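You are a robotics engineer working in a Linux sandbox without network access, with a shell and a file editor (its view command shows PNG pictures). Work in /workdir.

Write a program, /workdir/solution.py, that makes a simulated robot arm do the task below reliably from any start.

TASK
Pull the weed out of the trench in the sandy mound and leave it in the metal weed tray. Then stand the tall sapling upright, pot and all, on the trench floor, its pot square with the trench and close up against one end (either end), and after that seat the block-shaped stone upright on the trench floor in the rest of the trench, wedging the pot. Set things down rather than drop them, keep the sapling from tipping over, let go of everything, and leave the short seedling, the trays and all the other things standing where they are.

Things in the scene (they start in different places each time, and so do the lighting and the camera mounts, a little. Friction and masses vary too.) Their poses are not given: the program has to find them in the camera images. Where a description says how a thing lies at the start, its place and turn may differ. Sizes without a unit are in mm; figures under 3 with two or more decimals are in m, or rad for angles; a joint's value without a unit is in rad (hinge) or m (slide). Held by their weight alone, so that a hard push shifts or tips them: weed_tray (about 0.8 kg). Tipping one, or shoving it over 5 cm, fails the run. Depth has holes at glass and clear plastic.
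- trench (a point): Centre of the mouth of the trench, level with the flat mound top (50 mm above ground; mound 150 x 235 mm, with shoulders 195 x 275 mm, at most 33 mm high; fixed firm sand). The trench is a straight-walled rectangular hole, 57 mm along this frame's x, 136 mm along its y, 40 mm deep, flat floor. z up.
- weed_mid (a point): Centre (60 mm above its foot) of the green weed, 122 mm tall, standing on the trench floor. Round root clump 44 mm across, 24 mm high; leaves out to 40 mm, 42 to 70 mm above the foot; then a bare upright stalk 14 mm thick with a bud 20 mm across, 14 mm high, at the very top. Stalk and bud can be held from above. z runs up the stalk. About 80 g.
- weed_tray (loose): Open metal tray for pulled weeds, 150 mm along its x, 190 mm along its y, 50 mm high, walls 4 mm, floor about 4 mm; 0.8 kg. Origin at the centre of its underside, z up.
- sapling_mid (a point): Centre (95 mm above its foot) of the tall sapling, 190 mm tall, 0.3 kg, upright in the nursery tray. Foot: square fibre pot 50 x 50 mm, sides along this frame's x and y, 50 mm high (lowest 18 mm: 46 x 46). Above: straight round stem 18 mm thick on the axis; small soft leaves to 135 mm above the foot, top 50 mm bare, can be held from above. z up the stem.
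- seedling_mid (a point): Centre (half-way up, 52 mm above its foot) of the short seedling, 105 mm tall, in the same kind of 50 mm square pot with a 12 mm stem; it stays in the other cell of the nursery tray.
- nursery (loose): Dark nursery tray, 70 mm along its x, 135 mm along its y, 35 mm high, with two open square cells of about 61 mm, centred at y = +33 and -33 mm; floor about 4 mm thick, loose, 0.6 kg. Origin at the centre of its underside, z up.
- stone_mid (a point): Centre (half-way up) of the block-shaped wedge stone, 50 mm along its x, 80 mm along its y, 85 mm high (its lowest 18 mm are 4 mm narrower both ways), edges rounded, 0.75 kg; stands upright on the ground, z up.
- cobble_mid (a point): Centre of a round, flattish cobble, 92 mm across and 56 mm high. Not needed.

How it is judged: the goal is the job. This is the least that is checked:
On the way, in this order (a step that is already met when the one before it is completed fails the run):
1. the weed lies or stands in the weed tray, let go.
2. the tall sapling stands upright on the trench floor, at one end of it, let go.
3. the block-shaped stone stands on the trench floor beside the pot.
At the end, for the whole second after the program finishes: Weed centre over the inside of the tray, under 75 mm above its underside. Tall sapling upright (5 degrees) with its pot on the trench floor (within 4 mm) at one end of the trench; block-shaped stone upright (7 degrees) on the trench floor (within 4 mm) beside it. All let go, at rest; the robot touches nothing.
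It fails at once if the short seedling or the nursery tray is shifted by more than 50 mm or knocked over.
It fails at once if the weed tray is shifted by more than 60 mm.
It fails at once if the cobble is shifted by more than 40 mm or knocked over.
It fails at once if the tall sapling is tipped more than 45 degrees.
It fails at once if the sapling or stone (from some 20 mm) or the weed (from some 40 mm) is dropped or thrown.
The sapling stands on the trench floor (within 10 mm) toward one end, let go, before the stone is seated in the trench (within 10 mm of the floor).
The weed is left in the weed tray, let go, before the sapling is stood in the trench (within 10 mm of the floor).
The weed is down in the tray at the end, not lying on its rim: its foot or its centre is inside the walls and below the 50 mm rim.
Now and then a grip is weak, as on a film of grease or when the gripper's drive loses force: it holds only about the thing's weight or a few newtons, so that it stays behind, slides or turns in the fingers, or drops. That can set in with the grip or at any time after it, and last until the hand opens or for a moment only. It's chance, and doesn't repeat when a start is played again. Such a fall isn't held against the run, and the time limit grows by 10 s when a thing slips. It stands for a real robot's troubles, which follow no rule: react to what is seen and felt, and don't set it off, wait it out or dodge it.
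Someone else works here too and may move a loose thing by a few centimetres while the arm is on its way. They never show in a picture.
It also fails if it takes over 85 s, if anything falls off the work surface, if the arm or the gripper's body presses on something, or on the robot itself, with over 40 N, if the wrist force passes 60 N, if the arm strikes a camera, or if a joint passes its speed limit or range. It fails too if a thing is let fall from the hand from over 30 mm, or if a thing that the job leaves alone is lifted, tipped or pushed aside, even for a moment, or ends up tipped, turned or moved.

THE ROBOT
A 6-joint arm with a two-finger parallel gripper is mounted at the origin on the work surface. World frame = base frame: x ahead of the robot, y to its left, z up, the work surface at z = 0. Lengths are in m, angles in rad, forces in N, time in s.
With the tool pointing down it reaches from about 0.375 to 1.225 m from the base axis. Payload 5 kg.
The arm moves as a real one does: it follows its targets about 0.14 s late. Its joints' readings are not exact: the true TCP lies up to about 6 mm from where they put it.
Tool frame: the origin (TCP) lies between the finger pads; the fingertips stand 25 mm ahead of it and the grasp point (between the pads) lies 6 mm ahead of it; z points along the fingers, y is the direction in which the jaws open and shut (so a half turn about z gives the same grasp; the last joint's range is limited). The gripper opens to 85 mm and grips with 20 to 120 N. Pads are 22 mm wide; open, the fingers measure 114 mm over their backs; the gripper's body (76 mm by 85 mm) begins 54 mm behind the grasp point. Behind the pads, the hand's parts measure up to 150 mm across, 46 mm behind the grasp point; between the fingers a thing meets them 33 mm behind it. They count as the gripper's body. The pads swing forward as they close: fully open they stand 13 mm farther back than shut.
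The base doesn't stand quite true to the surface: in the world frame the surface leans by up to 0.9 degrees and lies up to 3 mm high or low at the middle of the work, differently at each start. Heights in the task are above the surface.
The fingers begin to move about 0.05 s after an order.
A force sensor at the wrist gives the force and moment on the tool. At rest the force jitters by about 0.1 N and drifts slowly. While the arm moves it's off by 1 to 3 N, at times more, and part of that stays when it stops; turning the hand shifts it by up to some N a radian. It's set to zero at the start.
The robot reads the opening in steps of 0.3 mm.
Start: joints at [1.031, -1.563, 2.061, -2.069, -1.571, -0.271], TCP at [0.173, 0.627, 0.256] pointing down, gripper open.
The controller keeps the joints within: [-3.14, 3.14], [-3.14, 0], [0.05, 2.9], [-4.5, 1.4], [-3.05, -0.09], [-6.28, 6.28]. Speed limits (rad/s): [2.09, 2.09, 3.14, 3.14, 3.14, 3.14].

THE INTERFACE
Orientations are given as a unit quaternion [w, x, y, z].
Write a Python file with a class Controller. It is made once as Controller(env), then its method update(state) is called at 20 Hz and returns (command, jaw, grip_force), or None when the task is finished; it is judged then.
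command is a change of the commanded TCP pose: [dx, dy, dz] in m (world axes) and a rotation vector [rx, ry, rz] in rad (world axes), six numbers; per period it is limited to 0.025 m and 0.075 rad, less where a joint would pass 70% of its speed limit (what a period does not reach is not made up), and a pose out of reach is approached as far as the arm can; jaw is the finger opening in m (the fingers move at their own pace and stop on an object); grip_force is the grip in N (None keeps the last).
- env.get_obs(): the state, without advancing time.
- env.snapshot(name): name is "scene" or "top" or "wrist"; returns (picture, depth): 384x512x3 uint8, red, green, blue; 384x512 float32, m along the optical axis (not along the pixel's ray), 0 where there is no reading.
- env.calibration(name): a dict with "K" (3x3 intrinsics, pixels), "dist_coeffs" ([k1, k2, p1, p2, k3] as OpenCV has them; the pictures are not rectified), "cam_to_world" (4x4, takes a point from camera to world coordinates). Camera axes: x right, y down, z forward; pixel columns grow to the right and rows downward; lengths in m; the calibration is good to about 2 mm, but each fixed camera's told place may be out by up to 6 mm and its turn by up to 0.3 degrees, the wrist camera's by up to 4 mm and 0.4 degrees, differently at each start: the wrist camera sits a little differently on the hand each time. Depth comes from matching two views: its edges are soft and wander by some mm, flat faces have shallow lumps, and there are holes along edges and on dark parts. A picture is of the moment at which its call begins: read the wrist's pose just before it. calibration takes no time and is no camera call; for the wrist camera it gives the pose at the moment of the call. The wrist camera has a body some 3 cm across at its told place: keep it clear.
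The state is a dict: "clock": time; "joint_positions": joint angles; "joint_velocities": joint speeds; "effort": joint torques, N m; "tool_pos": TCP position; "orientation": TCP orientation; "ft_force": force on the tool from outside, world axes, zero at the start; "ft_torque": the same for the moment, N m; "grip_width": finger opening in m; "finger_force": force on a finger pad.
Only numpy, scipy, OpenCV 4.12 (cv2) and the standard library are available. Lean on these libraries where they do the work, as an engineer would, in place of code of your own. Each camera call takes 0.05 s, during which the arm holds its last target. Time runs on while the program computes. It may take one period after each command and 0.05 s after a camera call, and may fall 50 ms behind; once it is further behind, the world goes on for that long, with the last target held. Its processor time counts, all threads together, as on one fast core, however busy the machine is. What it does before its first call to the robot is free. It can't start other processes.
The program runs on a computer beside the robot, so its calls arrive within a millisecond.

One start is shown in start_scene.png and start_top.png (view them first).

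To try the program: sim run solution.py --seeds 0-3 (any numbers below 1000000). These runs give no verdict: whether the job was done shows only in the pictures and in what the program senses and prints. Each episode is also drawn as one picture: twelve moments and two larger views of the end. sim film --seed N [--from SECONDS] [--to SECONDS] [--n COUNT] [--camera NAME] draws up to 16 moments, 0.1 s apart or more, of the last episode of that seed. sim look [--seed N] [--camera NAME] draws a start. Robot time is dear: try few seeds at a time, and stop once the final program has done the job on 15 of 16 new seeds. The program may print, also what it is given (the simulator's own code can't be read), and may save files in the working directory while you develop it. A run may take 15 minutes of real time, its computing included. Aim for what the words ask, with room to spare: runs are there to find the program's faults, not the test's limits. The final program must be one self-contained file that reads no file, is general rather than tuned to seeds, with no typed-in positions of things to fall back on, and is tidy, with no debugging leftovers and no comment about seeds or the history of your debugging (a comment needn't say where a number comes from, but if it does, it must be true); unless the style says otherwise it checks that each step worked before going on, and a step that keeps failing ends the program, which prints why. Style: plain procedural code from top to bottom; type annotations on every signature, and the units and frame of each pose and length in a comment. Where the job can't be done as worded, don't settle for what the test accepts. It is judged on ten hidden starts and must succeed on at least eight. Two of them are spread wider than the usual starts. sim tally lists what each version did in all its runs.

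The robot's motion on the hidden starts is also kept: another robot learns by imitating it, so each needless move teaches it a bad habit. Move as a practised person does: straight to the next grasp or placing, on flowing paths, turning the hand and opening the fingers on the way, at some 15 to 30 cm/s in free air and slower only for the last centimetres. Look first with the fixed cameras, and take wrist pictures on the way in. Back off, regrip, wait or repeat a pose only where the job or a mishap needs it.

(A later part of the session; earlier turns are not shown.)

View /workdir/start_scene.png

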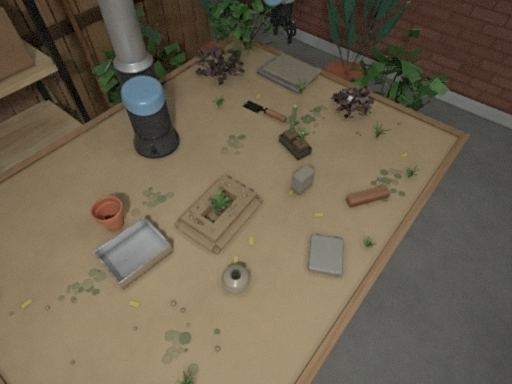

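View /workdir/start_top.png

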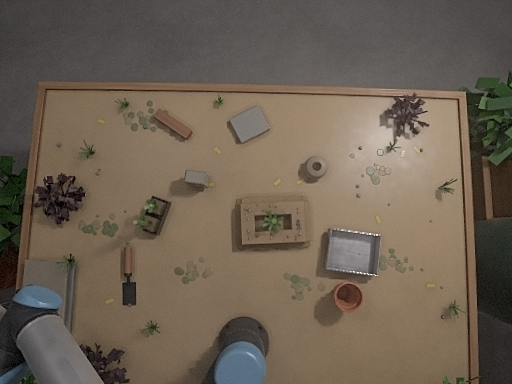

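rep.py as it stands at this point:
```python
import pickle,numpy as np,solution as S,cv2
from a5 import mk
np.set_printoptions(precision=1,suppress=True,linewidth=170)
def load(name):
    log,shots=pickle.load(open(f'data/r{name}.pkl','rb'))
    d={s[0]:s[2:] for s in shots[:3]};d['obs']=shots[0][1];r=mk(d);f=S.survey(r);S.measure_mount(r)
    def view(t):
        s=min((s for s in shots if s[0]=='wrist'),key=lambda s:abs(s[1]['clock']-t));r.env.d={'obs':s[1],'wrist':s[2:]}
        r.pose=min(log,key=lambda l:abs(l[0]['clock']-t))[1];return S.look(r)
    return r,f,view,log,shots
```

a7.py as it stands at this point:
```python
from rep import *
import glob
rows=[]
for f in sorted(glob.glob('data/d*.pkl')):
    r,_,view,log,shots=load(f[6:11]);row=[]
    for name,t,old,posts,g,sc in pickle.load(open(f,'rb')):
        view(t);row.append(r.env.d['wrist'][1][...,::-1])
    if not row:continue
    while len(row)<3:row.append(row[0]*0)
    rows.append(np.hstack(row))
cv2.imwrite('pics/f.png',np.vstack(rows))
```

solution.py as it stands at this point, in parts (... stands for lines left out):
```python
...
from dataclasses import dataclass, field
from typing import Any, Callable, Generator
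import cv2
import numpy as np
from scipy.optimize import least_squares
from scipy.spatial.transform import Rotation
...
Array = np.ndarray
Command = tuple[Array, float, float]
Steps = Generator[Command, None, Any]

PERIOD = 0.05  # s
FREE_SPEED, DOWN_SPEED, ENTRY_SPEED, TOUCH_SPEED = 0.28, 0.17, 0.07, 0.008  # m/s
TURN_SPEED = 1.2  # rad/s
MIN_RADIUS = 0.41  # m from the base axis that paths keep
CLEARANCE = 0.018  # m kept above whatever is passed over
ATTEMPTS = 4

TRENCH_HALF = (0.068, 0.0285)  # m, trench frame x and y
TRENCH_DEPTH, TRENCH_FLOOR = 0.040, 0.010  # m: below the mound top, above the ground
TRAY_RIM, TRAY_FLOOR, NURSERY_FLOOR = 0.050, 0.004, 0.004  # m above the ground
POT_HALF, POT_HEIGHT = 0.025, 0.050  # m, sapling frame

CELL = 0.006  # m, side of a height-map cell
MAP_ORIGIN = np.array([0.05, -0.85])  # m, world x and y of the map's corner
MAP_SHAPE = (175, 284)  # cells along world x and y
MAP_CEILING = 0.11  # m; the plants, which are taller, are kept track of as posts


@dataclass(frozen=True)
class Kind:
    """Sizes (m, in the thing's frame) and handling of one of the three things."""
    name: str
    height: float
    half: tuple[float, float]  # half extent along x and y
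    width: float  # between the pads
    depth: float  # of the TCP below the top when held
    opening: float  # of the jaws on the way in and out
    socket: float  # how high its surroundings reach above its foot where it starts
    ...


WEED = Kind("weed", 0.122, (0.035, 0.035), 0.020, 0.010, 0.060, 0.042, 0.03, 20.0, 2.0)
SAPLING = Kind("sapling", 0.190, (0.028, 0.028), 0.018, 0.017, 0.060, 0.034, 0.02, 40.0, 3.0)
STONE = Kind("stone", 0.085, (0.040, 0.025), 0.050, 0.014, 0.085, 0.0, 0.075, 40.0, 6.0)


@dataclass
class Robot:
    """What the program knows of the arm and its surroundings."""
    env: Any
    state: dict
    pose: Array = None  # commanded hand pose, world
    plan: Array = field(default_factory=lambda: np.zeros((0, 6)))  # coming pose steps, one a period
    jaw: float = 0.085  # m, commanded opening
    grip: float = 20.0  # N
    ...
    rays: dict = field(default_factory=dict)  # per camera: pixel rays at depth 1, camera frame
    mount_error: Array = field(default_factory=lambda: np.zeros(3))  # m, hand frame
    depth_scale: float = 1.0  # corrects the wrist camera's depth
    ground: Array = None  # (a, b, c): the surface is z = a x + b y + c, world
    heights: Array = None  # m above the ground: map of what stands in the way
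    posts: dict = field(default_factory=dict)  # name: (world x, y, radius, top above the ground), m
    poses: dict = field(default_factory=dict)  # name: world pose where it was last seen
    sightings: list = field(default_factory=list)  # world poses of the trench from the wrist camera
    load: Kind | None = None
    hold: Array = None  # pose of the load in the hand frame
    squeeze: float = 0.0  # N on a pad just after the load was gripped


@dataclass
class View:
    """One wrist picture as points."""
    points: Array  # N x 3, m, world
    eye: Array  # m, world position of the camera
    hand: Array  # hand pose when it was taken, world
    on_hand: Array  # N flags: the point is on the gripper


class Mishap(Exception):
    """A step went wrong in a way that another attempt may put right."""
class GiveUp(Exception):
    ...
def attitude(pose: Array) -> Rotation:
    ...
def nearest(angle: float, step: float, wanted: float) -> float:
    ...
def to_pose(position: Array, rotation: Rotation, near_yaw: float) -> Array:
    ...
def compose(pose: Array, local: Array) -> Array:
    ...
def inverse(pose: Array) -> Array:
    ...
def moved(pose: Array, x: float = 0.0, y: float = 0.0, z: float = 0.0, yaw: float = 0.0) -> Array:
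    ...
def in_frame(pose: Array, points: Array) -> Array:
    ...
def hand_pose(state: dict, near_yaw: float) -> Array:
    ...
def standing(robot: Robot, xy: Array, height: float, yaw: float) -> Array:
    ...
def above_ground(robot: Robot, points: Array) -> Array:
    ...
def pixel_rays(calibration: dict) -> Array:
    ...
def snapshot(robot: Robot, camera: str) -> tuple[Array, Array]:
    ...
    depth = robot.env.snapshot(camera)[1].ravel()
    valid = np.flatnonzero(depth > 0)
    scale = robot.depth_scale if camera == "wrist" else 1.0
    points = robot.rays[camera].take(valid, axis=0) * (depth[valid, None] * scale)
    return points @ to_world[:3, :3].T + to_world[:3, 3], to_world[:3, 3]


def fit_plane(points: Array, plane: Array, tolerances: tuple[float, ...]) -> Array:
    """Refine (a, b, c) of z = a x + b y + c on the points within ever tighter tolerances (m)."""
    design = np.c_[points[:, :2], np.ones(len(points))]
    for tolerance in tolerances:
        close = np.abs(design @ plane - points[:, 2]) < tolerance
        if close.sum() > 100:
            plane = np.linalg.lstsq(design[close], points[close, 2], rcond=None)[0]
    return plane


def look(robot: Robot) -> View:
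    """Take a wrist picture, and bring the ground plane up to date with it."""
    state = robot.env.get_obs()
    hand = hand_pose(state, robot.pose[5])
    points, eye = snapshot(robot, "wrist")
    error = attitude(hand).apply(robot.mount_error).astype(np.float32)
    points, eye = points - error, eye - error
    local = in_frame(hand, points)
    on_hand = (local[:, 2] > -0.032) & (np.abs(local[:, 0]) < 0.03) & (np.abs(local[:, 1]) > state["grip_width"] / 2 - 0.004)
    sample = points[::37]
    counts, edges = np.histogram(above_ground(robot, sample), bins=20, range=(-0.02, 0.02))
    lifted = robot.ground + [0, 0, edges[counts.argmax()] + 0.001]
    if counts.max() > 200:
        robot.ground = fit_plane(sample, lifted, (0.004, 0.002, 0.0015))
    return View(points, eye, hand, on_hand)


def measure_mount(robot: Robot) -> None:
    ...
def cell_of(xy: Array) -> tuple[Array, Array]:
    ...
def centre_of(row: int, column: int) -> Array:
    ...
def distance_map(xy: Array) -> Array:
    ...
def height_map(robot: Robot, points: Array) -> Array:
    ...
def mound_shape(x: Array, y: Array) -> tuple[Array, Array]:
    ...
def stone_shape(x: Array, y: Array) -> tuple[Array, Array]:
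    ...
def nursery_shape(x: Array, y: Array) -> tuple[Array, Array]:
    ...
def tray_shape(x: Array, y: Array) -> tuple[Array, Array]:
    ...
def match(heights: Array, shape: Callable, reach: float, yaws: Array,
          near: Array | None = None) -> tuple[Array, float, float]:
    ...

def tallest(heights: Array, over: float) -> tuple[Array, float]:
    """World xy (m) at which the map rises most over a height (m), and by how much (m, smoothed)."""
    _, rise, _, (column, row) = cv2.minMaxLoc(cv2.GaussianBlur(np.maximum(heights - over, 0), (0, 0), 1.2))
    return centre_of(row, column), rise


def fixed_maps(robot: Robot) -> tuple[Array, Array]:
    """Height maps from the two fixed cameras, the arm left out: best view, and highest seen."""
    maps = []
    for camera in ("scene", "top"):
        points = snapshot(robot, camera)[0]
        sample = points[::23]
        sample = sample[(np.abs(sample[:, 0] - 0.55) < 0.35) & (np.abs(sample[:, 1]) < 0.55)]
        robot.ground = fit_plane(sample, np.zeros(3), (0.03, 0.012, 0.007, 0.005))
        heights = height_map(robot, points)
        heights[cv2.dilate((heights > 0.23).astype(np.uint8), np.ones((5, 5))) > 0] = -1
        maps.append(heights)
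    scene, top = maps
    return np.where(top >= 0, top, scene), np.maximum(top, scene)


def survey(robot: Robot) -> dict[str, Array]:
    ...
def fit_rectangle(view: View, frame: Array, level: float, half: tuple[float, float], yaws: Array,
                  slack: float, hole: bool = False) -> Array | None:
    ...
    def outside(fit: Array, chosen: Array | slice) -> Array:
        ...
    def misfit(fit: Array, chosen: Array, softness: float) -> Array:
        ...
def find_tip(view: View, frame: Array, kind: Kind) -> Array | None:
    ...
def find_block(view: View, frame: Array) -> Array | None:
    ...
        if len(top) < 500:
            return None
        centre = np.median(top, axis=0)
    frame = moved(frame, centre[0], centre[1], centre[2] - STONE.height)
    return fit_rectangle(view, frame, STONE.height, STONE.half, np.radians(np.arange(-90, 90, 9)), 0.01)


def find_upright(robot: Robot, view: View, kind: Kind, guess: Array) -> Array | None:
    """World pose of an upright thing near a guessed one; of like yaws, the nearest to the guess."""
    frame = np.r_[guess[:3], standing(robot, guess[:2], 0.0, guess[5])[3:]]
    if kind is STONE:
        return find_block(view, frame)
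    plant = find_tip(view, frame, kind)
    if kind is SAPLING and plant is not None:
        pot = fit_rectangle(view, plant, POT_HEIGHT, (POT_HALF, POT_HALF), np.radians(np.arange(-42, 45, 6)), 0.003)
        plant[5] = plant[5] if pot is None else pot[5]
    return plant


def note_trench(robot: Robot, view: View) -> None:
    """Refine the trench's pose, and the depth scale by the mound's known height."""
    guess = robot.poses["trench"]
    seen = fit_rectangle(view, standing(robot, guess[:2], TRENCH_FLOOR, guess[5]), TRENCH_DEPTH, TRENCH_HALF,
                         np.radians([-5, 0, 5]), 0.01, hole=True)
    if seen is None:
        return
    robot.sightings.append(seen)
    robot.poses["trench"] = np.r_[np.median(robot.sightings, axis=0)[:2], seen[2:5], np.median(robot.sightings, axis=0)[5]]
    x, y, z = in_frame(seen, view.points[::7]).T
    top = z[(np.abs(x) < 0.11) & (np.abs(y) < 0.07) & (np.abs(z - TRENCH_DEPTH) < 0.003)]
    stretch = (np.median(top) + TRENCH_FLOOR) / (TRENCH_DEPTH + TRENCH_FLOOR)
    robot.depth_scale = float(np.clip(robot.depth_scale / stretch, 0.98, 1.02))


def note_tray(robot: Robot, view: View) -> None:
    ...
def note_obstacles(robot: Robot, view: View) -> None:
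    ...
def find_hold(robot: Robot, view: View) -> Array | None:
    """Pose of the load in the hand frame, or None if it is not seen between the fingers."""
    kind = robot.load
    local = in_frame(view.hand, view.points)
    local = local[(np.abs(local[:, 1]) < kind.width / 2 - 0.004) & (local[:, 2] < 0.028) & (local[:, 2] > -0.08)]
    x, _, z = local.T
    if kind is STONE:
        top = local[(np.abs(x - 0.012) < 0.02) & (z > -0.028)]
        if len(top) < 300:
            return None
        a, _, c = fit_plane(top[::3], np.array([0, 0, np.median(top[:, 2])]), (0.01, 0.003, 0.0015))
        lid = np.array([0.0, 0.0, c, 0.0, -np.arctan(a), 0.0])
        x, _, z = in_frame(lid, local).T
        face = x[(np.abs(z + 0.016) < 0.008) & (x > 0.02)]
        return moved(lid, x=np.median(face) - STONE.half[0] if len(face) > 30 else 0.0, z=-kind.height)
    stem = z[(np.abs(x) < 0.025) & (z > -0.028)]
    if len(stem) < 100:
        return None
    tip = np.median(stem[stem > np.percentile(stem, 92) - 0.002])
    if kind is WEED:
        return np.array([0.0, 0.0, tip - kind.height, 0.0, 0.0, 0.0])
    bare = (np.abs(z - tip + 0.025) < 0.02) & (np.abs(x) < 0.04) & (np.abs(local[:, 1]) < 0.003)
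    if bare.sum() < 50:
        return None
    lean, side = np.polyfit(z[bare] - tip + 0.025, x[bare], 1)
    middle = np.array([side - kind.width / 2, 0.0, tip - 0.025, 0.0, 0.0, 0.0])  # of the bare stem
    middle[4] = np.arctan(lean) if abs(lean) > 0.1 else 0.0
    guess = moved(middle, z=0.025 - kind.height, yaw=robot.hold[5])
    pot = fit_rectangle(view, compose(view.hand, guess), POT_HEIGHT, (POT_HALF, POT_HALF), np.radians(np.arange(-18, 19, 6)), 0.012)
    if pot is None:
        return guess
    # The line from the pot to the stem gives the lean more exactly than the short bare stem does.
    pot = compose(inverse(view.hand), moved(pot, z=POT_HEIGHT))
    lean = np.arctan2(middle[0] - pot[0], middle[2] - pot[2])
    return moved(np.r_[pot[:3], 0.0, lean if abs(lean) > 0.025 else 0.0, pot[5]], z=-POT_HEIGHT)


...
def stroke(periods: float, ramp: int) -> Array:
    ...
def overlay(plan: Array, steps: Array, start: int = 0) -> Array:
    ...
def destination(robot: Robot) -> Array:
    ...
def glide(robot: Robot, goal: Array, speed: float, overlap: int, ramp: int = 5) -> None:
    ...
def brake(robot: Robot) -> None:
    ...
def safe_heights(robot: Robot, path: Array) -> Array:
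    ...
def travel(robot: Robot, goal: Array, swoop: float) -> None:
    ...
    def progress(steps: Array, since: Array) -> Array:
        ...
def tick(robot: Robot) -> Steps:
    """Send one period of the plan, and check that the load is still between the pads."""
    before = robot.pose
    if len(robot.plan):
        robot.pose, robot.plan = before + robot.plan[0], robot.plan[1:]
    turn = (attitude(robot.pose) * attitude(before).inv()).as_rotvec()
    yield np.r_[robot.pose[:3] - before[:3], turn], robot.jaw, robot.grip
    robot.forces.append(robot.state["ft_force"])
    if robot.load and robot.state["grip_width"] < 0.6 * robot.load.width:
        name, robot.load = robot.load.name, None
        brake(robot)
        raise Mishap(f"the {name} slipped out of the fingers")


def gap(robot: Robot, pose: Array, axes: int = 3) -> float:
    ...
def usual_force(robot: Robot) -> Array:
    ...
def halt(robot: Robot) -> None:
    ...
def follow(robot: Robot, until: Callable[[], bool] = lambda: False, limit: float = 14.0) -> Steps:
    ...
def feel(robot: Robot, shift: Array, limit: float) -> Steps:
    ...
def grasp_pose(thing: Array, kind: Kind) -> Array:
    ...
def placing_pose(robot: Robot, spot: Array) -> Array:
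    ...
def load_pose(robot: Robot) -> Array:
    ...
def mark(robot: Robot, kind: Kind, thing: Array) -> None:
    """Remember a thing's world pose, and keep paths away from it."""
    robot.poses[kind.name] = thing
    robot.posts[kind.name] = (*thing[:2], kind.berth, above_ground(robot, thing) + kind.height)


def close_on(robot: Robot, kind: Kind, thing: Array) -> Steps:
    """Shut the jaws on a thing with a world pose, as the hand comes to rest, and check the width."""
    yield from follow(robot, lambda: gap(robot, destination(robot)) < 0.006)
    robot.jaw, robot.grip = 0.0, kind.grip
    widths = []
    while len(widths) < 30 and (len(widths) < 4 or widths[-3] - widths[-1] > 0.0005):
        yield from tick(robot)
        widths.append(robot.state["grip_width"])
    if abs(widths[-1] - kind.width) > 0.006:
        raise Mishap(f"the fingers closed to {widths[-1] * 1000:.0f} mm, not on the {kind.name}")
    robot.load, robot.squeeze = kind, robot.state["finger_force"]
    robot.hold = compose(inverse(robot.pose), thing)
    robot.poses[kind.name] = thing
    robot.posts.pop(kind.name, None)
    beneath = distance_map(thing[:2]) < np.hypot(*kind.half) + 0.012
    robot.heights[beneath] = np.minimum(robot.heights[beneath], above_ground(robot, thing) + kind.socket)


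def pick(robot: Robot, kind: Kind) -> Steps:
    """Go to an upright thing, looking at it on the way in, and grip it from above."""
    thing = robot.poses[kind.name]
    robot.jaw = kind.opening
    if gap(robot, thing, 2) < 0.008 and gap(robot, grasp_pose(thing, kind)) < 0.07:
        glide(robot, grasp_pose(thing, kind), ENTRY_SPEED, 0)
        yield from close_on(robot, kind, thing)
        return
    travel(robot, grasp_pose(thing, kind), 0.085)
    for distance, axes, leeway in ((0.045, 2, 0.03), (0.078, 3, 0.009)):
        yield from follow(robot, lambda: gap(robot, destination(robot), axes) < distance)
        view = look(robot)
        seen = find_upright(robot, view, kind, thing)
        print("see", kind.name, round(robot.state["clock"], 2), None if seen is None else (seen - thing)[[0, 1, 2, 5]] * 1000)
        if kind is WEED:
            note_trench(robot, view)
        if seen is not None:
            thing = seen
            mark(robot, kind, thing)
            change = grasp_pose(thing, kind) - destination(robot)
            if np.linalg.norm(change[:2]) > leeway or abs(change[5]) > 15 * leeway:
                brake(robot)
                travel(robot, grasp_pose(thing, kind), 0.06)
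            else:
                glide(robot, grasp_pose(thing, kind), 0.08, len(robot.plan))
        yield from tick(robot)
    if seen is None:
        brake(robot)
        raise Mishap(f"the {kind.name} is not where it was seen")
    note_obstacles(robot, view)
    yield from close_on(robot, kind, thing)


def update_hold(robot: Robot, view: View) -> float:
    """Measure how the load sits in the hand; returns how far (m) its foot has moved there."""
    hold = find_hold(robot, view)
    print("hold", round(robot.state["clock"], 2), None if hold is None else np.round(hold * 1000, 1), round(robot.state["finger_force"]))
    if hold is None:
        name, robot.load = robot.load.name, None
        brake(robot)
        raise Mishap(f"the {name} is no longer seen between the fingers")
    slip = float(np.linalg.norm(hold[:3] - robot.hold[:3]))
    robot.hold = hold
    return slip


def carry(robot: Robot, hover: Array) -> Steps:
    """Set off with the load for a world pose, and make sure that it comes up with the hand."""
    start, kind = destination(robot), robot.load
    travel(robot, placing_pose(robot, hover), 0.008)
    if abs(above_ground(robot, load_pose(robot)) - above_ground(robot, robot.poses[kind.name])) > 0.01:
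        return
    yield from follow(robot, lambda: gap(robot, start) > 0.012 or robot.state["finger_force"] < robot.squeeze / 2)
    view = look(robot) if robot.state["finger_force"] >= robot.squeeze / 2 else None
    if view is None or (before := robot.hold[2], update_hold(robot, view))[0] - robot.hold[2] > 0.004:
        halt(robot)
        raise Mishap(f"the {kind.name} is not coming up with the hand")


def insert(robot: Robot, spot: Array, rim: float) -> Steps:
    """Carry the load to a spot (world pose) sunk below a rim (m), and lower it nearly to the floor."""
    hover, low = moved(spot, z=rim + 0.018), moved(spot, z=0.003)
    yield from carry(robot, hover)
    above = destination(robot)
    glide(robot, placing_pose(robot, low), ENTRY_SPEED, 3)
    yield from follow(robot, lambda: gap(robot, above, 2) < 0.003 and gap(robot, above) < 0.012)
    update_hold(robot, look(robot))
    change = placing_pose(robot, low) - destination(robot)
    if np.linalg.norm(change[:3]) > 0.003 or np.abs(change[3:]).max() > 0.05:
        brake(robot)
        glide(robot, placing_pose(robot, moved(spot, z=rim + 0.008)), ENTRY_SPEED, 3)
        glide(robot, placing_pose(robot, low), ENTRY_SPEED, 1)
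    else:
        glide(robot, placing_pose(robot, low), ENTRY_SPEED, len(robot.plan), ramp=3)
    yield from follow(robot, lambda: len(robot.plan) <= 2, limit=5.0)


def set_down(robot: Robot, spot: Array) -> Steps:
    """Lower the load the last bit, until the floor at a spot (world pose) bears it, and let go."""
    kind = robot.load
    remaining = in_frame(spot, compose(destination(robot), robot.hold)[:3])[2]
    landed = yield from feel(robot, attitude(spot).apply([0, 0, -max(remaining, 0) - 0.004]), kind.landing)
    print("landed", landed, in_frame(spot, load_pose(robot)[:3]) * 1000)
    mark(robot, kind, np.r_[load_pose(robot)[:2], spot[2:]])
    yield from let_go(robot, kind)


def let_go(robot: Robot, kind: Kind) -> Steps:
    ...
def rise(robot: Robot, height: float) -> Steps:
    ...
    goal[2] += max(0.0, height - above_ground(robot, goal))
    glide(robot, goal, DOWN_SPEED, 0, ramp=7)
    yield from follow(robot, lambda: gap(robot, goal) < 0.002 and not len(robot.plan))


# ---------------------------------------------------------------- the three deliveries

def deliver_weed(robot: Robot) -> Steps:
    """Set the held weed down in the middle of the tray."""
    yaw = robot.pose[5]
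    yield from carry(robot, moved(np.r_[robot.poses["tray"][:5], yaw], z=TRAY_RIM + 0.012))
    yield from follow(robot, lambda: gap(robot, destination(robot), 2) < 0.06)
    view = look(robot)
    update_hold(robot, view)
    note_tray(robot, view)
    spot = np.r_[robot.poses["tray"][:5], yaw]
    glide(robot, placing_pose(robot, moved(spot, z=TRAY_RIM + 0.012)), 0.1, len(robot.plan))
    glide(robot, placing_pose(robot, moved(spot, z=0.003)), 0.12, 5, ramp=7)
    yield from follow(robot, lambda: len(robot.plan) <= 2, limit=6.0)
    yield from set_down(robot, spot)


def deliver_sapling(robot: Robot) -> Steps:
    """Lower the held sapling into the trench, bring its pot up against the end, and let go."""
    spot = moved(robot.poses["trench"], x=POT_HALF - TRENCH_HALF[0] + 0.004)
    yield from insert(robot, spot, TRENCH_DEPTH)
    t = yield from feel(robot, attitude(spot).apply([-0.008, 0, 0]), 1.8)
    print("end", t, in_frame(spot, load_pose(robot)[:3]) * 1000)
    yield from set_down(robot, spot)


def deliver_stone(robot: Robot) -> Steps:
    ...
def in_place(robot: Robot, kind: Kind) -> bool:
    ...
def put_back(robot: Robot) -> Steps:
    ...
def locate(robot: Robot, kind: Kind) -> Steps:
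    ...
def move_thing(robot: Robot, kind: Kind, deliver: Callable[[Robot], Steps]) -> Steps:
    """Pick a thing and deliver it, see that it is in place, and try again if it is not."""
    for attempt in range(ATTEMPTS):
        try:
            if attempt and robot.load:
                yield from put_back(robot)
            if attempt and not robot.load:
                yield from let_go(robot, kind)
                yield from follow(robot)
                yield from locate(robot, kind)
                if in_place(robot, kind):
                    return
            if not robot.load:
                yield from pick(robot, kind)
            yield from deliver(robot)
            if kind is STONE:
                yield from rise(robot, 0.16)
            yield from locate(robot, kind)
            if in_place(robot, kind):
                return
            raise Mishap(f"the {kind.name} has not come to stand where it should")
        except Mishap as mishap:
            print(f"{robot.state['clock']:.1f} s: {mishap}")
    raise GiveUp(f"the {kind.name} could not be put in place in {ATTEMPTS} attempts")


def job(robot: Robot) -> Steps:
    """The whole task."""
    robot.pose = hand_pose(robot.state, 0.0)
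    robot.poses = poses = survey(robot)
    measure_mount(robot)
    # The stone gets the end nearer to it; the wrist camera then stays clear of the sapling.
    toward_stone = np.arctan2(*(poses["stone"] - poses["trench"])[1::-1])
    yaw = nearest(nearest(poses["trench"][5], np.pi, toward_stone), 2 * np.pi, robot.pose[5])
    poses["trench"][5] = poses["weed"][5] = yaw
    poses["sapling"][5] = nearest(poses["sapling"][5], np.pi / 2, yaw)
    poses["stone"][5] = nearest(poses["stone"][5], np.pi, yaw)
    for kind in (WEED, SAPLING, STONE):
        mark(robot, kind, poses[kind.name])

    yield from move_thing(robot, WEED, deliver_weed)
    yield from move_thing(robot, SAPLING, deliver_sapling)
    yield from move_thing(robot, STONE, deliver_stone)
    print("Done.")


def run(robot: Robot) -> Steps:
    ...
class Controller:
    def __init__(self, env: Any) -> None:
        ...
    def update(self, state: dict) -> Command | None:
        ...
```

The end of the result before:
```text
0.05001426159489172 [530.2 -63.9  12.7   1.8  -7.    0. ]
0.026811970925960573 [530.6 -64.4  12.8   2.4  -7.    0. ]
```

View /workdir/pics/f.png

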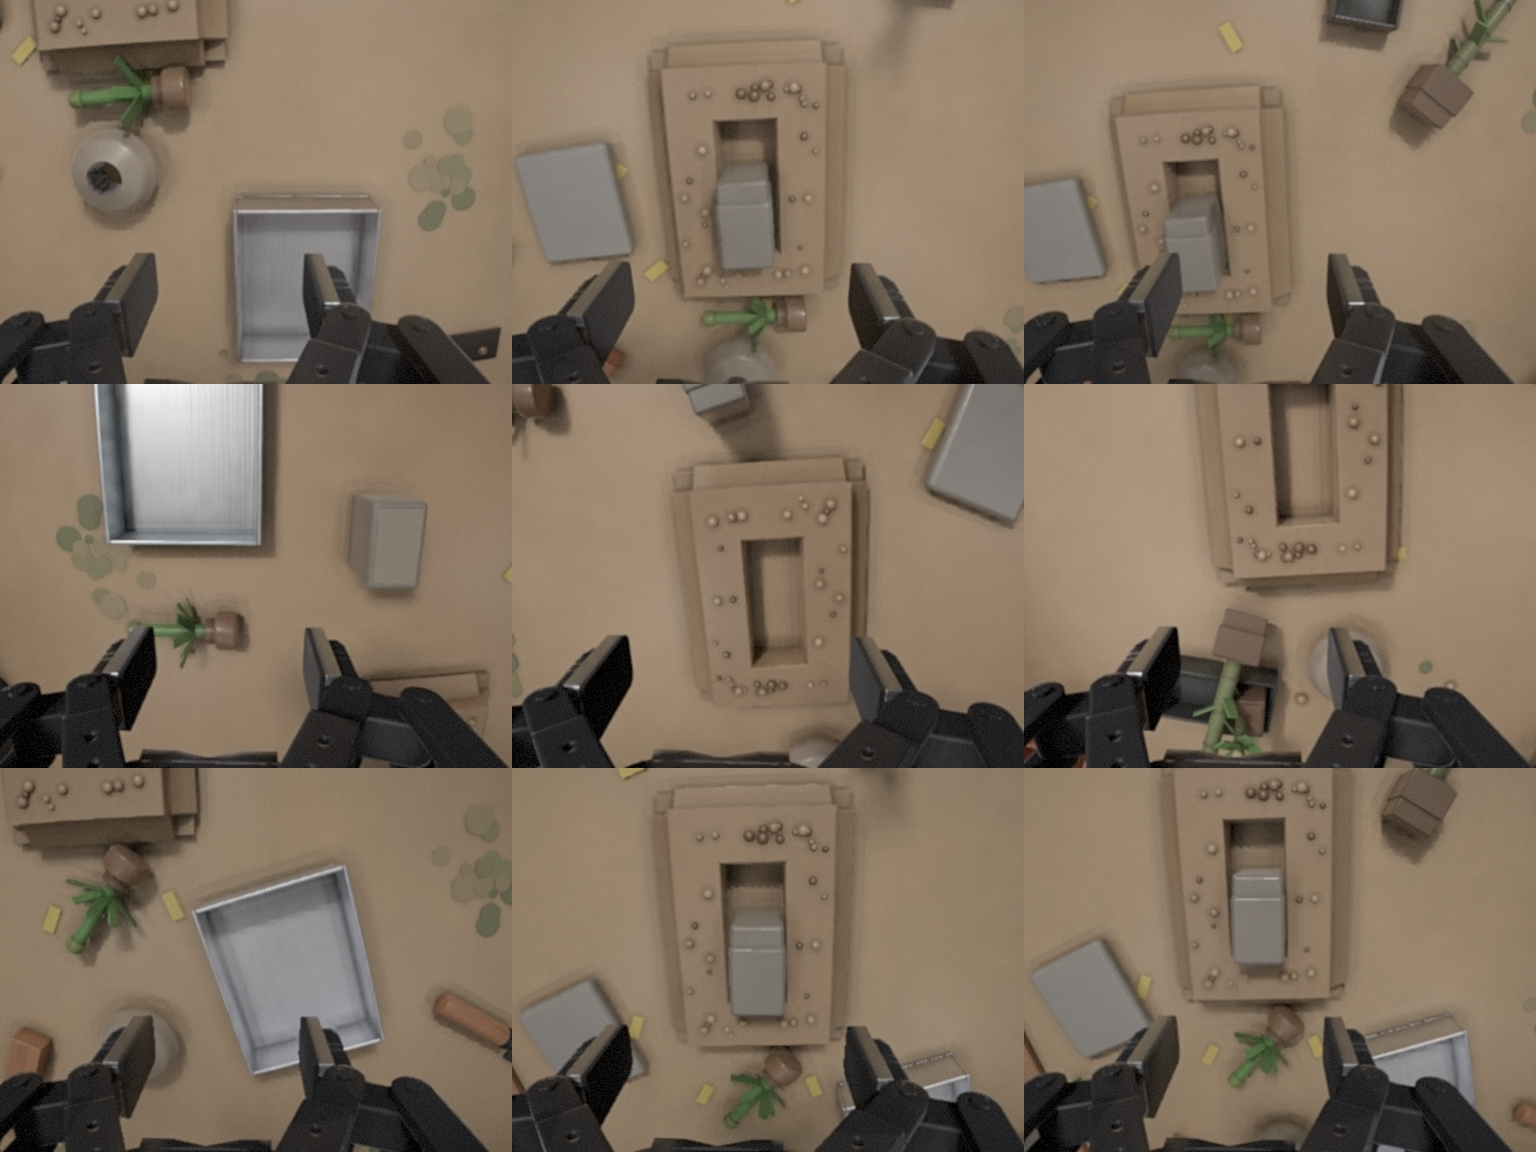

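```bash
cd /workdir; python3 - <<'E'
s=open('solution.py').read()
def rep(a,b):
    global s
    assert s.count(a)==1,(s.count(a),a); s=s.replace(a,b)
def fn(name,nxt,new):
    global s
    a=s.index('def %s('%name);b=s.index(nxt,a);s=s[:a]+new+'\n\n'+s[b:]
rep('''

@dataclass
class Robot''','''# Lying down, the weed is held by its bare stalk; its frame is then under the hold, x toward the bud.
FALLEN_WEED = Kind("weed", 0.036, (0.09, 0.04), 0.014, -0.012, 0.040, 0.11, 0.0, 30.0, 2.0)


@dataclass
class Robot''')
rep('''    eye: Array  # m''','''    colours: Array  # N x 3, red, green, blue
    eye: Array  # m''')
fn('snapshot','def fit_plane','''def snapshot(robot: Robot, camera: str) -> tuple[Array, Array, Array]:
    """World points (m) of one picture, their colours, and the camera's world position (m)."""
    to_world = robot.env.calibration(camera)["cam_to_world"].astype(np.float32)
    picture, depth = robot.env.snapshot(camera)
    valid = np.flatnonzero(depth > 0)
    scale = robot.depth_scale if camera == "wrist" else 1.0
    points = robot.rays[camera].take(valid, axis=0) * (depth.ravel()[valid, None] * scale)
    return points @ to_world[:3, :3].T + to_world[:3, 3], picture.reshape(-1, 3).take(valid, axis=0), to_world[:3, 3]
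''')
rep('points, eye = snapshot(robot, "wrist")','points, colours, eye = snapshot(robot, "wrist")')
rep('View(points, eye,','View(points, colours, eye,')
fn('find_upright','def note_trench','''def find_stalk(robot: Robot, view: View, near: Array, radius: float) -> Array | None:
    """World pose of the fallen weed within a radius (m) of world xy, from its green parts."""
    red, green, blue = view.colours.T.astype(np.float32)
    points = view.points[(green > 1.1 * red) & (green > 1.2 * blue) & ~view.on_hand]
    points = points[(above_ground(robot, points) > 0.007) & (np.linalg.norm(points[:, :2] - near, axis=1) < radius)
                    & (np.linalg.norm(points[:, :2] - robot.poses["sapling"][:2], axis=1) > 0.11)]
    if len(points) < 300:
        return None
    points = points[np.linalg.norm(points[:, :2] - thickest(robot, points, 9), axis=1) < 0.08]
    # The stalk is the straight strip that holds most of the green.
    strips = []
    for yaw in np.radians(np.arange(0, 180, 3)):
        across = points[:, :2] @ [-np.sin(yaw), np.cos(yaw)]
        counts = np.convolve(np.bincount(((across - across.min()) / 0.002).astype(int)), np.ones(7))
        strips.append((counts.max(), yaw, np.abs(across - across.min() - (counts.argmax() - 2.5) * 0.002) < 0.009))
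    _, yaw, on_stalk = max(strips, key=lambda strip: strip[0])
    along = points[:, :2] @ [np.cos(yaw), np.sin(yaw)]
    if on_stalk.all():
        return None
    if np.mean(np.percentile(along[on_stalk], [1, 99])) < np.median(along[~on_stalk]):  # leaves are far from the bud
        yaw, along = yaw - np.pi, -along
    held = points[on_stalk & (np.abs(along - np.percentile(along[on_stalk], 99) + 0.032) < 0.008)]
    if len(held) < 30:
        return None
    top = np.percentile(above_ground(robot, held), 80)
    return standing(robot, held[:, :2].mean(axis=0), top - FALLEN_WEED.height, yaw)


def find(robot: Robot, view: View, kind: Kind, guess: Array, floor: float) -> Array | None:
    """World pose of a thing near a guessed one, its foot about a floor's height (m) above the ground.

    Of the yaws that look alike, it has the nearest to the guess.
    """
    frame = standing(robot, guess[:2], floor, guess[5])
    if kind is FALLEN_WEED:
        seen = find_stalk(robot, view, guess[:2], 0.09)
        return None if seen is None else np.r_[seen[:5], nearest(seen[5], 2 * np.pi, guess[5])]
    if kind is STONE:
        return find_block(view, frame)
    plant = find_tip(view, frame, kind)
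    if kind is SAPLING and plant is not None:
        pot = fit_rectangle(view, plant, POT_HEIGHT, (POT_HALF, POT_HALF), np.radians(np.arange(-42, 45, 6)), 0.003)
        plant[5] = plant[5] if pot is None else pot[5]
    return plant


def find_anywhere(robot: Robot, view: View, kind: Kind) -> Array | None:
    """World pose of a thing that stands upright anywhere in view: on the ground, mound or trench floor."""
    points = view.points[~view.on_hand]
    for name, (x, y, _, _) in robot.posts.items():
        if name != kind.name:
            points = points[np.hypot(points[:, 0] - x, points[:, 1] - y) > 0.03]
    floors = (0.0, TRENCH_FLOOR, TRENCH_FLOOR + TRENCH_DEPTH) + (() if kind is STONE else (NURSERY_FLOOR,))
    for floor in floors:
        tops = points[np.abs(above_ground(robot, points) - floor - kind.height) < 0.003]
        if len(tops) > 60:
            guess = standing(robot, thickest(robot, tops, int(kind.width / CELL) | 1), floor, robot.pose[5])
            seen = find(robot, view, kind, guess, floor)
            if seen is not None and abs(seen[2] - guess[2]) < 0.003:
                return seen
    return None
''')
rep('def fixed_maps(','''def thickest(robot: Robot, points: Array, cells: int) -> Array:
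    """World xy (m) of the square of so many map cells that world points cover best."""
    covered = (height_map(robot, points) >= 0).astype(np.float32)
    column, row = cv2.minMaxLoc(cv2.blur(covered, (cells, cells)))[3]
    return centre_of(row, column)


def fixed_maps(''')
rep('''    kind = robot.load
    local = in_frame(view.hand, view.points)
''','''    kind = robot.load
    if kind is FALLEN_WEED:
        return robot.hold
    local = in_frame(view.hand, view.points)
''')
rep('robot.state["grip_width"] < 0.6 * robot.load.width','robot.state["grip_width"] < robot.load.width - 0.008')
rep('''    robot.poses[kind.name] = thing
    robot.posts[kind.name] = (*thing[:2], kind.berth, above_ground(robot, thing) + kind.height)''','''    robot.poses[kind.name], robot.floors[kind.name] = thing, above_ground(robot, thing)
    robot.posts[kind.name] = (*thing[:2], kind.berth, robot.floors[kind.name] + kind.height)''')
rep('''    sightings: list''','''    floors: dict = field(default_factory=dict)  # name: m of its foot above the ground there
    sightings: list''')
rep("seen = find_upright(robot, view, kind, thing)","seen = find(robot, view, kind, thing, robot.floors[kind.name])")
rep("        if kind is WEED:\n            note_trench","        if kind is WEED and gap(robot, robot.poses[\"trench\"], 2) < 0.1:\n            note_trench")
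fn('carry','def insert','''def carry(robot: Robot, hover: Array) -> Steps:
    """Carry the load until it is nearly at a world pose, minding that it stays in the hand."""
    start, kind = destination(robot), robot.load
    lifting = np.linalg.norm(load_pose(robot)[:3] - robot.poses[kind.name][:3]) < 0.01
    travel(robot, placing_pose(robot, hover), 0.008)
    if lifting:
        yield from follow(robot, lambda: gap(robot, start) > 0.012 or grip_change(robot) < -0.5)
        if grip_change(robot) < -0.5 or update_hold(robot, look(robot)) > 0.004:
            halt(robot)
            raise Mishap(f"the {kind.name} is not coming up with the hand")
    while gap(robot, destination(robot), 2) >= 0.06:
        yield from follow(robot, lambda: gap(robot, destination(robot), 2) < 0.06 or abs(grip_change(robot)) > 0.2)
        if abs(grip_change(robot)) > 0.2:  # it may have slid down, so make up for that
            robot.squeeze = max(robot.state["finger_force"], 1.0)
            update_hold(robot, look(robot))
            glide(robot, placing_pose(robot, hover), DOWN_SPEED, len(robot.plan), ramp=3)
            yield from tick(robot)
        elif not len(robot.plan) and gap(robot, destination(robot), 2) >= 0.06:
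            raise GiveUp(f"the arm cannot reach the place for the {kind.name}")
''')
rep('''def update_hold(robot: Robot, view: View) -> float:
    """Measure how the load sits in the hand; returns how far (m) its foot has moved there."""''','''def grip_change(robot: Robot) -> float:
    """Relative change of the force on the pads while holding."""
    return robot.state["finger_force"] / robot.squeeze - 1


def update_hold(robot: Robot, view: View) -> float:
    """Measure how the load sits in the hand; returns how far (m) it has slid down."""''')
rep("slip = float(np.linalg.norm(hold[:3] - robot.hold[:3]))","slip = robot.hold[2] - hold[2]")
rep('robot.load, robot.squeeze = kind, robot.state["finger_force"]','robot.load, robot.squeeze = kind, max(robot.state["finger_force"], 1.0)')
rep("-max(remaining, 0) - 0.004]","-max(remaining, 0) - 0.02]")
fn('deliver_weed','def deliver_sapling','''def weed_spot(robot: Robot) -> Array:
    """World pose for the held weed in the middle of the tray: standing as it is, or lying along it."""
    tray, yaw = robot.poses["tray"], destination(robot)[5]
    if robot.load is WEED:
        return np.r_[tray[:5], yaw]
    return moved(np.r_[tray[:5], nearest(tray[5], np.pi, yaw)], x=0.028)


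def deliver_weed(robot: Robot) -> Steps:
    """Set the held weed down in the tray."""
    yield from carry(robot, moved(weed_spot(robot), z=TRAY_RIM + 0.012))
    view = look(robot)
    update_hold(robot, view)
    note_tray(robot, view)
    spot = weed_spot(robot)
    glide(robot, placing_pose(robot, moved(spot, z=TRAY_RIM + 0.012)), 0.1, len(robot.plan))
    glide(robot, placing_pose(robot, moved(spot, z=0.002)), 0.12, 5, ramp=7)
    yield from follow(robot, lambda: len(robot.plan) <= 2, limit=6.0)
    yield from set_down(robot, spot)
''')
rep('''    if kind is WEED:
        x, y, z = in_frame(robot.poses["tray"], thing[:3])
        return abs(x) < 0.075 and abs(y) < 0.055 and z < 0.025''','''    if kind.name == "weed":
        x, y, z = in_frame(robot.poses["tray"], moved(thing, x=0.0 if kind is WEED else -0.045)[:3])
        return abs(x) < 0.08 and abs(y) < 0.06 and z < 0.015''')
fn('locate','def job(','''def search(robot: Robot, kind: Kind) -> Steps:
    """Look from above, back along the way, for a thing that has got away.  Returns its kind."""
    kind = WEED if kind is FALLEN_WEED else kind
    way_back = robot.poses[kind.name][:2] - robot.pose[:2]
    length = np.linalg.norm(way_back)
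    yield from rise(robot, SEARCH_HEIGHT)
    start = destination(robot)
    for back in (0.1, 0.25, 0.0):
        glide(robot, start + np.r_[way_back * min(1.0, back / max(length, 0.001)), 0, 0, 0, 0], FREE_SPEED, 0, ramp=7)
        yield from follow(robot)
        view = look(robot)
        seen = find_anywhere(robot, view, kind)
        if seen is None and kind is WEED and (seen := find_stalk(robot, view, robot.pose[:2], 0.3)) is not None:
            kind = FALLEN_WEED
        if seen is not None:
            mark(robot, kind, seen)
            return kind
    raise GiveUp(f"the {kind.name} is nowhere to be seen" if kind is WEED else f"the {kind.name} has fallen over or out of sight")


def locate(robot: Robot, kind: Kind) -> Steps:
    """Find a thing that is not in the hand: just under it, or else by searching.  Returns its kind."""
    last, floor = robot.poses[kind.name], robot.floors[kind.name]
    if gap(robot, last, 2) < 0.06 and kind is not FALLEN_WEED:
        seen = find(robot, look(robot), kind, last, floor)
        if seen is not None:
            mark(robot, kind, seen)
            return kind
    return (yield from search(robot, kind))


def move_thing(robot: Robot, kind: Kind, deliver: Callable[[Robot], Steps]) -> Steps:
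    """Pick a thing and deliver it, see that it is in place, and try again if it is not."""
    troubled = False
    for _ in range(ATTEMPTS):
        try:
            if troubled and robot.load:
                yield from put_back(robot)
            if troubled and not robot.load:
                yield from let_go(robot, kind)
                yield from follow(robot, limit=40.0)
                kind = yield from locate(robot, kind)
                if in_place(robot, kind):
                    return
            if not robot.load:
                yield from pick(robot, kind)
            yield from deliver(robot)
            if kind is STONE:
                yield from rise(robot, 0.16)
            kind = yield from locate(robot, kind)
            if in_place(robot, kind):
                return
            troubled = False
            print(f"{robot.state['clock']:.1f} s: the {kind.name} has not come to rest where it should")
        except Mishap as mishap:
            troubled = True
            print(f"{robot.state['clock']:.1f} s: {mishap}")
    raise GiveUp(f"the {kind.name} could not be put in place in {ATTEMPTS} attempts")
''')
rep("ATTEMPTS = 4","SEARCH_HEIGHT = 0.29  # m of the TCP above the ground\nATTEMPTS = 5")
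rep('''    print("Done.")''','''    yield from rise(robot, 0.16)
    print("Done.")''')
open('solution.py','w').write(s)
E
cat > a8.py <<'E'
from rep import *
import glob
rows=[]
for f in sorted(glob.glob('data/d*.pkl')):
    r,fo,view,log,shots=load(f[6:11]);r.poses=fo
    for name,t,old,posts,g,sc in pickle.load(open(f,'rb')):
        r.ground=g;r.depth_scale=sc;r.posts=posts;v=view(t);c,im,_=r.env.d['wrist'];im=im[...,::-1].copy()
        print(name,[S.find_anywhere(r,v,k) for k in (S.WEED,S.SAPLING,S.STONE)])
        p=S.find_stalk(r,v,r.pose[:2],.3)
        if p is not None:
            print('  ',p*1000);W=np.array([S.moved(p,x=x,z=.036)[:3] for x in (0,.03)]);T=np.linalg.inv(c['cam_to_world'])
            uv=cv2.projectPoints(W@T[:3,:3].T+T[:3,3],np.zeros(3),np.zeros(3),c['K'],c['dist_coeffs'])[0].reshape(2,2).astype(int)
            cv2.circle(im,uv[0],3,(0,0,255),-1);cv2.line(im,uv[0],uv[1],(0,0,255))
        rows.append(im)
cv2.imwrite('pics/f.png',np.vstack([np.hstack(rows[i:i+3]) for i in (0,3,6)]))
E
python3 a8.py
```

View /workdir/pics/f.png

```text
weed [None, None, None]
   [617.7 156.2  -3.6  -7.2   9.5 209.4]
stone [None, None, None]
   [614.6 151.7  -4.   -5.5   9.7 261.8]
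sapling [None, None, None]
   [613.5 152.7  -5.   -4.5   9.7 314.2]
weed [None, None, array([ 0.6,  0.2,  0. ,  0. , -0. ,  1.4])]
   [ 341.2  108.5   13.1    9.4   -1.3 3089.2]
stone [None, None, None]
sapling [None, None, None]
weed [None, None, None]
   [666.1 130.2  -5.2   1.   -2.5 576. ]
stone [None, None, None]
   [ 647.9  108.5    5.7    3.5   -2.3 -785.4]
sapling [None, None, None]
   [666.2 126.7  -5.5   2.8  -2.5 628.3]
```

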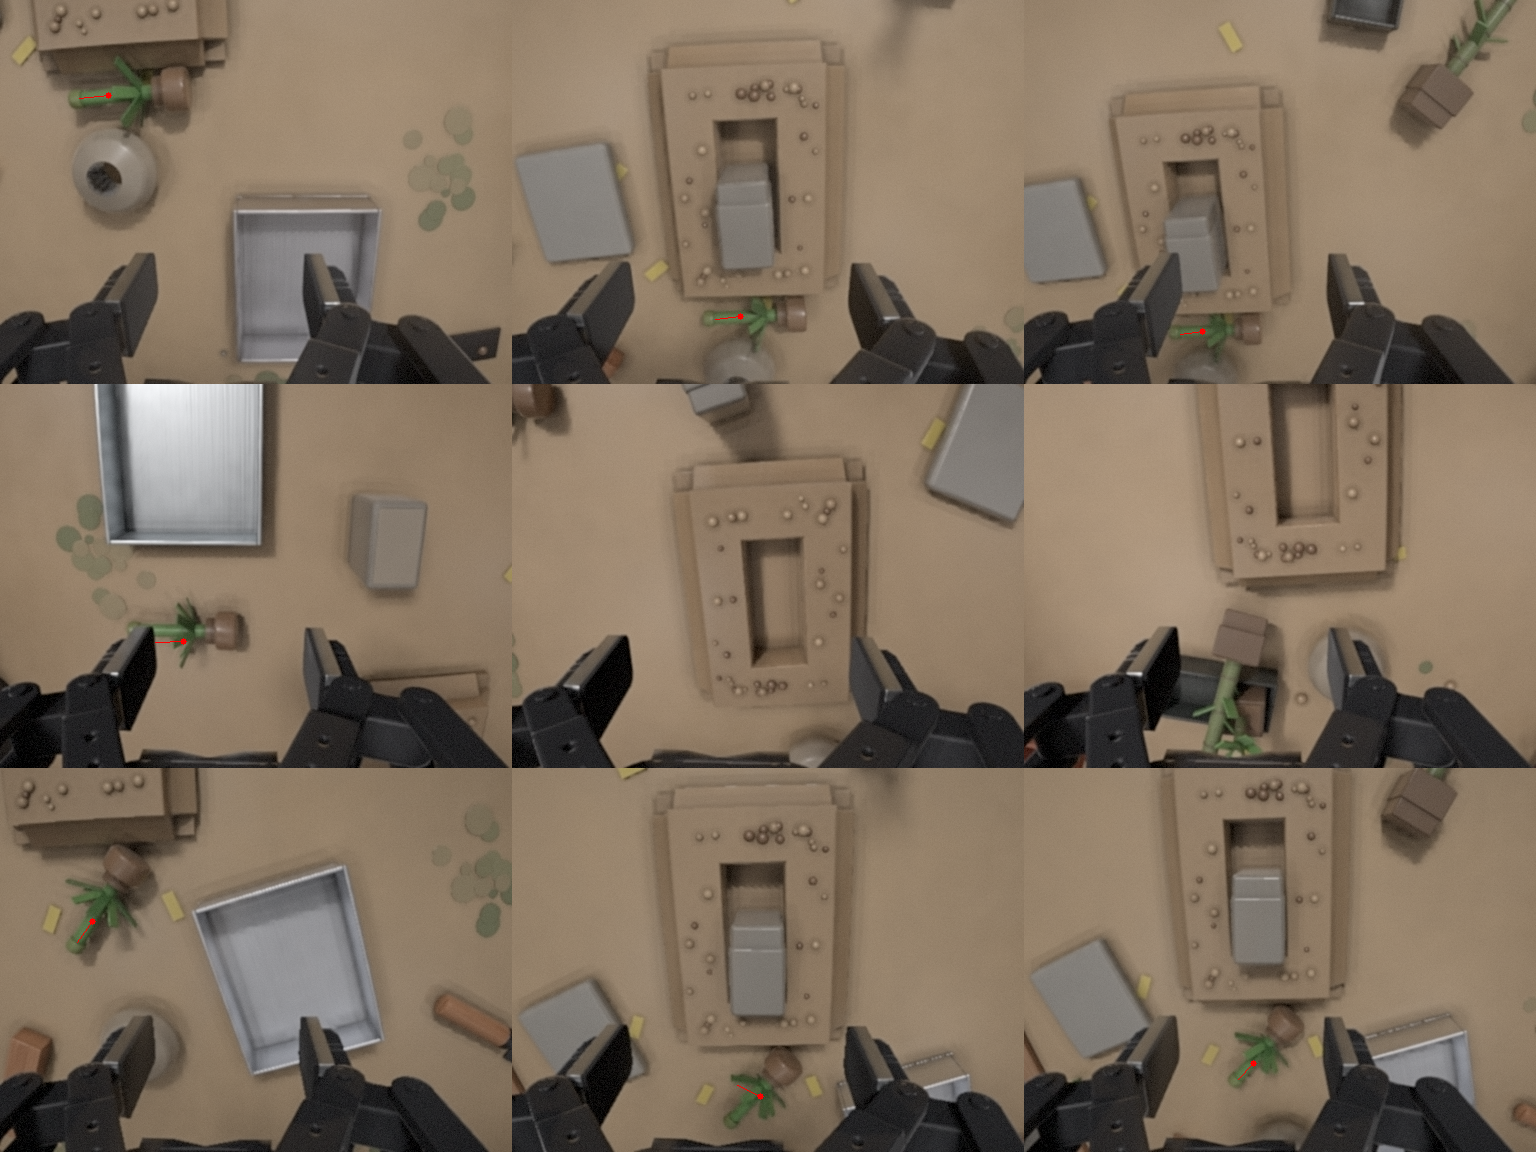

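```bash
cd /workdir; python3 - <<'E'
s=open('solution.py').read()
a=s.index("    # The stalk is the straight strip");b=s.index("    along = points[:, :2] @ [np.cos(yaw), np.sin(yaw)]\n    if on_stalk")
s=s[:a]+'''    points = points[np.unique(np.round(points / 0.002), axis=0, return_index=True)[1]]
    # The stalk is the longest well-filled straight strip.
    strips = []
    for yaw in np.radians(np.arange(0, 180, 3)):
        along, across = np.array([[np.cos(yaw), np.sin(yaw)], [-np.sin(yaw), np.cos(yaw)]]) @ points[:, :2].T
        counts = np.convolve(np.bincount(((across - across.min()) / 0.002).astype(int)), np.ones(7))
        inside = np.abs(across - across.min() - (counts.argmax() - 2.5) * 0.002) < 0.009
        strips.append((counts.max() * along[inside].var(), yaw, along, inside))
    _, yaw, along, on_stalk = max(strips, key=lambda strip: strip[0])
'''+s[b:].split("\n",1)[1]
s=s.replace("    if len(held) < 30:","    if len(held) < 15:").replace("0.014, -0.012,","0.014, -0.009,")
open('solution.py','w').write(s)
E
python3 a8.py
cat > inj.py <<'E'

_B2=Controller
class Controller(_B2):
    def __init__(s,env):
        super().__init__(env); s.n=0; s.open=0; s.todo=None
    def update(s,st):
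        r=super().update(st)
        if r is None: return r
        if s.todo is None:
            s.todo=dict(PLANS[int(abs(s.e.shots[0][2]['cam_to_world'][0,3])*1e7)%100000]); print('inject',s.todo)
        k=s.robot.load; s.n=s.n+1 if k else 0
        if k and s.todo.get(k.name)==s.n: s.open=4; s.w=k.width+.003; del s.todo[k.name]
        if s.open: s.open-=1; return r[0],s.w,r[2]
        return r
PLANS={20047:dict(weed=24,sapling=3,stone=3),28899:dict(weed=30,sapling=62,stone=50),84000:dict(weed=3,sapling=9,stone=8),40675:dict(weed=45,sapling=48,stone=34)}
E
cat solution.py devtail.py inj.py > dev.py; sim run dev.py --seeds 16-19 | grep -v -E "drawn"
```

```text
weed [None, None, None]
   [617.2 155.5  -2.2  -7.2   9.5 209.4]
stone [None, None, None]
   [614.7 151.5  -4.2  -5.5   9.7 261.8]
sapling [None, None, None]
   [613.9 153.1  -5.   -4.5   9.7 314.2]
weed [None, None, array([ 0.6,  0.2,  0. ,  0. , -0. ,  1.4])]
   [ 339.4  107.9   13.9    9.4   -1.3 2984.5]
stone [None, None, None]
sapling [None, None, None]
weed [None, None, None]
   [665.2 129.8  -4.4   1.   -2.5 576. ]
stone [None, None, None]
   [667.5 126.1  -4.8   3.5  -2.3 628.3]
sapling [None, None, None]
   [666.1 126.3  -5.3   2.8  -2.5 628.3]
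seed 16: stopped at 11.54 s: the force at the wrist passed 60 N (11.54 s, 0.12 s of it while the program computed)
  peaks (forces smoothed over 0.04 s; joint_speed as a share of its limit): {'wrist_N': 78.47, 'joint_speed': 0.33}; upsets: ['wedge_stone was moved 20 mm at 4.1 s']
  printed:
    inject {'weed': 24, 'sapling': 3, 'stone': 3}
    see weed 3.27 [ 3.216 -6.64  -7.117  0.   ]
    see weed 3.58 [ 0.598 -1.872  2.732 -0.   ]
    hold 4.83 [   0.    0. -112.    0.    0.    0.] 20
    hold 5.78 [   0.     0.  -120.3    0.     0.     0. ] 0
    hold 5.88 None 0
    5.9 s: the weed is no longer seen between the fingers
    see weed 10.62 [  1.297   0.173  -1.72  -52.36 ]
    see weed 11.22 [-0.908 -0.017  0.158 52.36 ]
    11.5 s: the hand ran into something
seed 17: ran (37.48 s, 0.12 s of it while the program computed)
  peaks (forces smoothed over 0.04 s; joint_speed as a share of its limit): {'wrist_N': 9.76, 'joint_speed': 0.54}
  printed:
    inject {'weed': 30, 'sapling': 62, 'stone': 50}
    see weed 3.62 [ 3.647 -4.18  -5.237  0.   ]
    see weed 3.88 [ 0.622 -0.11   1.453  0.   ]
    hold 5.17 [   0.     0.  -112.2    0.     0.     0. ] 20
    hold 6.42 [   0.     0.  -120.3    0.     0.     0. ] 0
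    hold 6.53 None 0
    6.5 s: the weed is no longer seen between the fingers
    see weed 10.07 [-1.657  2.303 -2.475  0.   ]
    see weed 10.47 [-0.237  0.31   0.106  0.   ]
    hold 11.68 [ -0.   0. -45.   0.   0.   0.] 31
    hold 13.43 [ -0.   0. -45.   0.   0.   0.] 31
    landed True [ 0.033  0.013 -7.158]
    see sapling 21.18 [  2.22    2.229  -2.972 -46.939]
    see sapling 21.43 [ 0.476 -0.645  0.07  -4.353]
    hold 22.73 [  -0.8    0.2 -173.4    0.     0.   -40.2] 39
    hold 24.68 [  -0.7    0.1 -173.4    0.     0.   -18.6] 39
    end True [-5.291 -0.253  3.24 ]
    landed True [-5.48  -0.459  3.266]
    place sapling [-41.4  -0.6  -0.4   1.6]
    see stone 28.73 [  7.811  -8.931  -3.47  119.437]
    see stone 28.98 [-0.016  0.401 -0.155  5.693]
    hold 30.27 [ -0.8   0.  -71.3   0.   -0.2   0. ] 42
    hold 32.08 [ -0.9   0.  -71.3   0.   -0.    0. ] 42
    32.6 s: the hand ran into something
    32.8 s: the stone slipped out of the fingers
    place stone [27.7  0.9  1.   0. ]
    Done.
    dump data/r28899.pkl
seed 18: ran (41.98 s, 0.12 s of it while the program computed)
  peaks (forces smoothed over 0.04 s; joint_speed as a share of its limit): {'wrist_N': 22.97, 'joint_speed': 0.36}; upsets: ['wedge_stone was moved 35 mm at 30.3 s']
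  printed:
    inject {'weed': 3, 'sapling': 9, 'stone': 8}
    see weed 3.27 [-2.814 -8.902  9.791  0.   ]
    see weed 3.42 [ 0.179 -0.753  0.966 -0.   ]
    4.7 s: the weed is not coming up with the hand
    hold 4.97 [   0.     0.  -115.1    0.     0.     0. ] 20
    6.2 s: the weed is not coming up with the hand
    hold 6.53 [   0.    0. -112.    0.    0.    0.] 9
    landed False [  0.008   0.017 -19.893]
    hold 11.62 [   0.     0.  -111.7    0.     0.     0. ] 20
    hold 13.32 [   0.     0.  -111.7    0.     0.     0. ] 20
    landed True [-0.157  0.222 -0.952]
    see sapling 17.82 [ -6.17   -3.783  11.345 -31.373]
    see sapling 17.93 [ -0.013  -0.635   0.131 -12.783]
    hold 19.38 [  -1.     0.5 -173.2    0.     0.    13.9] 39
    hold 19.57 [  -1.     0.2 -180.8    0.     0.     4.7] 0
    hold 19.68 None 0
    19.7 s: the sapling is no longer seen between the fingers
    place sapling [297.3   6.6  -6.8   1.2]
    see sapling 20.18 [  0.214   0.222   0.022 -10.39 ]
    see sapling 20.73 [ -0.103  -0.043  -0.029 -12.953]
    22.1 s: the sapling is not coming up with the hand
    hold 22.38 [  -1.     0.9 -182.     0.     0.     4.9] 21
    place sapling [297.6   6.8  -7.3   2.6]
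    hold 24.02 [  -1.3    0.6 -172.9    0.     0.    -6.8] 39
    hold 26.23 [  -1.3    0.4 -172.9    0.     0.   -11.7] 39
    end True [-5.199 -0.223  2.801]
    landed True [-5.065 -0.318 -0.498]
    place sapling [-41.7  -0.6  -0.7   0.4]
    see stone 30.52 [22.933 14.918 12.022 91.488]
    see stone 30.82 [ 0.184 -0.184 -0.038  4.386]
    hold 32.17 [ -1.3   0.  -71.    0.   -0.5   0. ] 44
    hold 32.33 [ -1.4   0.  -79.5   0.   -1.5   0. ] 0
    hold 32.42 [   7.2    0.  -111.9    0.    70.     0. ] 0
    hold 32.52 None 0
    32.5 s: the stone is no longer seen between the fingers
    place stone [ 92.1 198.   -9.2  10.8]
    see stone 32.98 [-0.047  0.115 -0.015 -7.392]
    see stone 33.67 [ 0.206 -0.13  -0.326  5.692]
    hold 34.98 [ -1.2   0.  -71.1   0.    1.1   0. ] 44
    hold 36.98 [ -1.    0.  -71.2   0.   -1.4   0. ] 44
    wedge True [-4.773 -0.417  2.664]
    landed True [-4.539 -0.551 -0.253]
    place stone [22.1 -0.2 -0.1  0.2]
    Done.
    dump data/r84000.pkl
seed 19: stopped at 7.22 s: the force at the wrist passed 60 N (7.22 s, 0.12 s of it while the program computed)
  peaks (forces smoothed over 0.04 s; joint_speed as a share of its limit): {'wrist_N': 65.17, 'joint_speed': 0.28}
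  printed:
    inject {'weed': 45, 'sapling': 48, 'stone': 34}
    see weed 3.38 [ -2.133 -10.764   6.724   0.   ]
    see weed 3.58 [ 0.417 -0.73   0.383 -0.   ]
    hold 4.92 [   0.     0.  -112.2    0.     0.     0. ] 20
    hold 6.47 [   0.     0.  -112.2    0.     0.     0. ] 20
4 run
```

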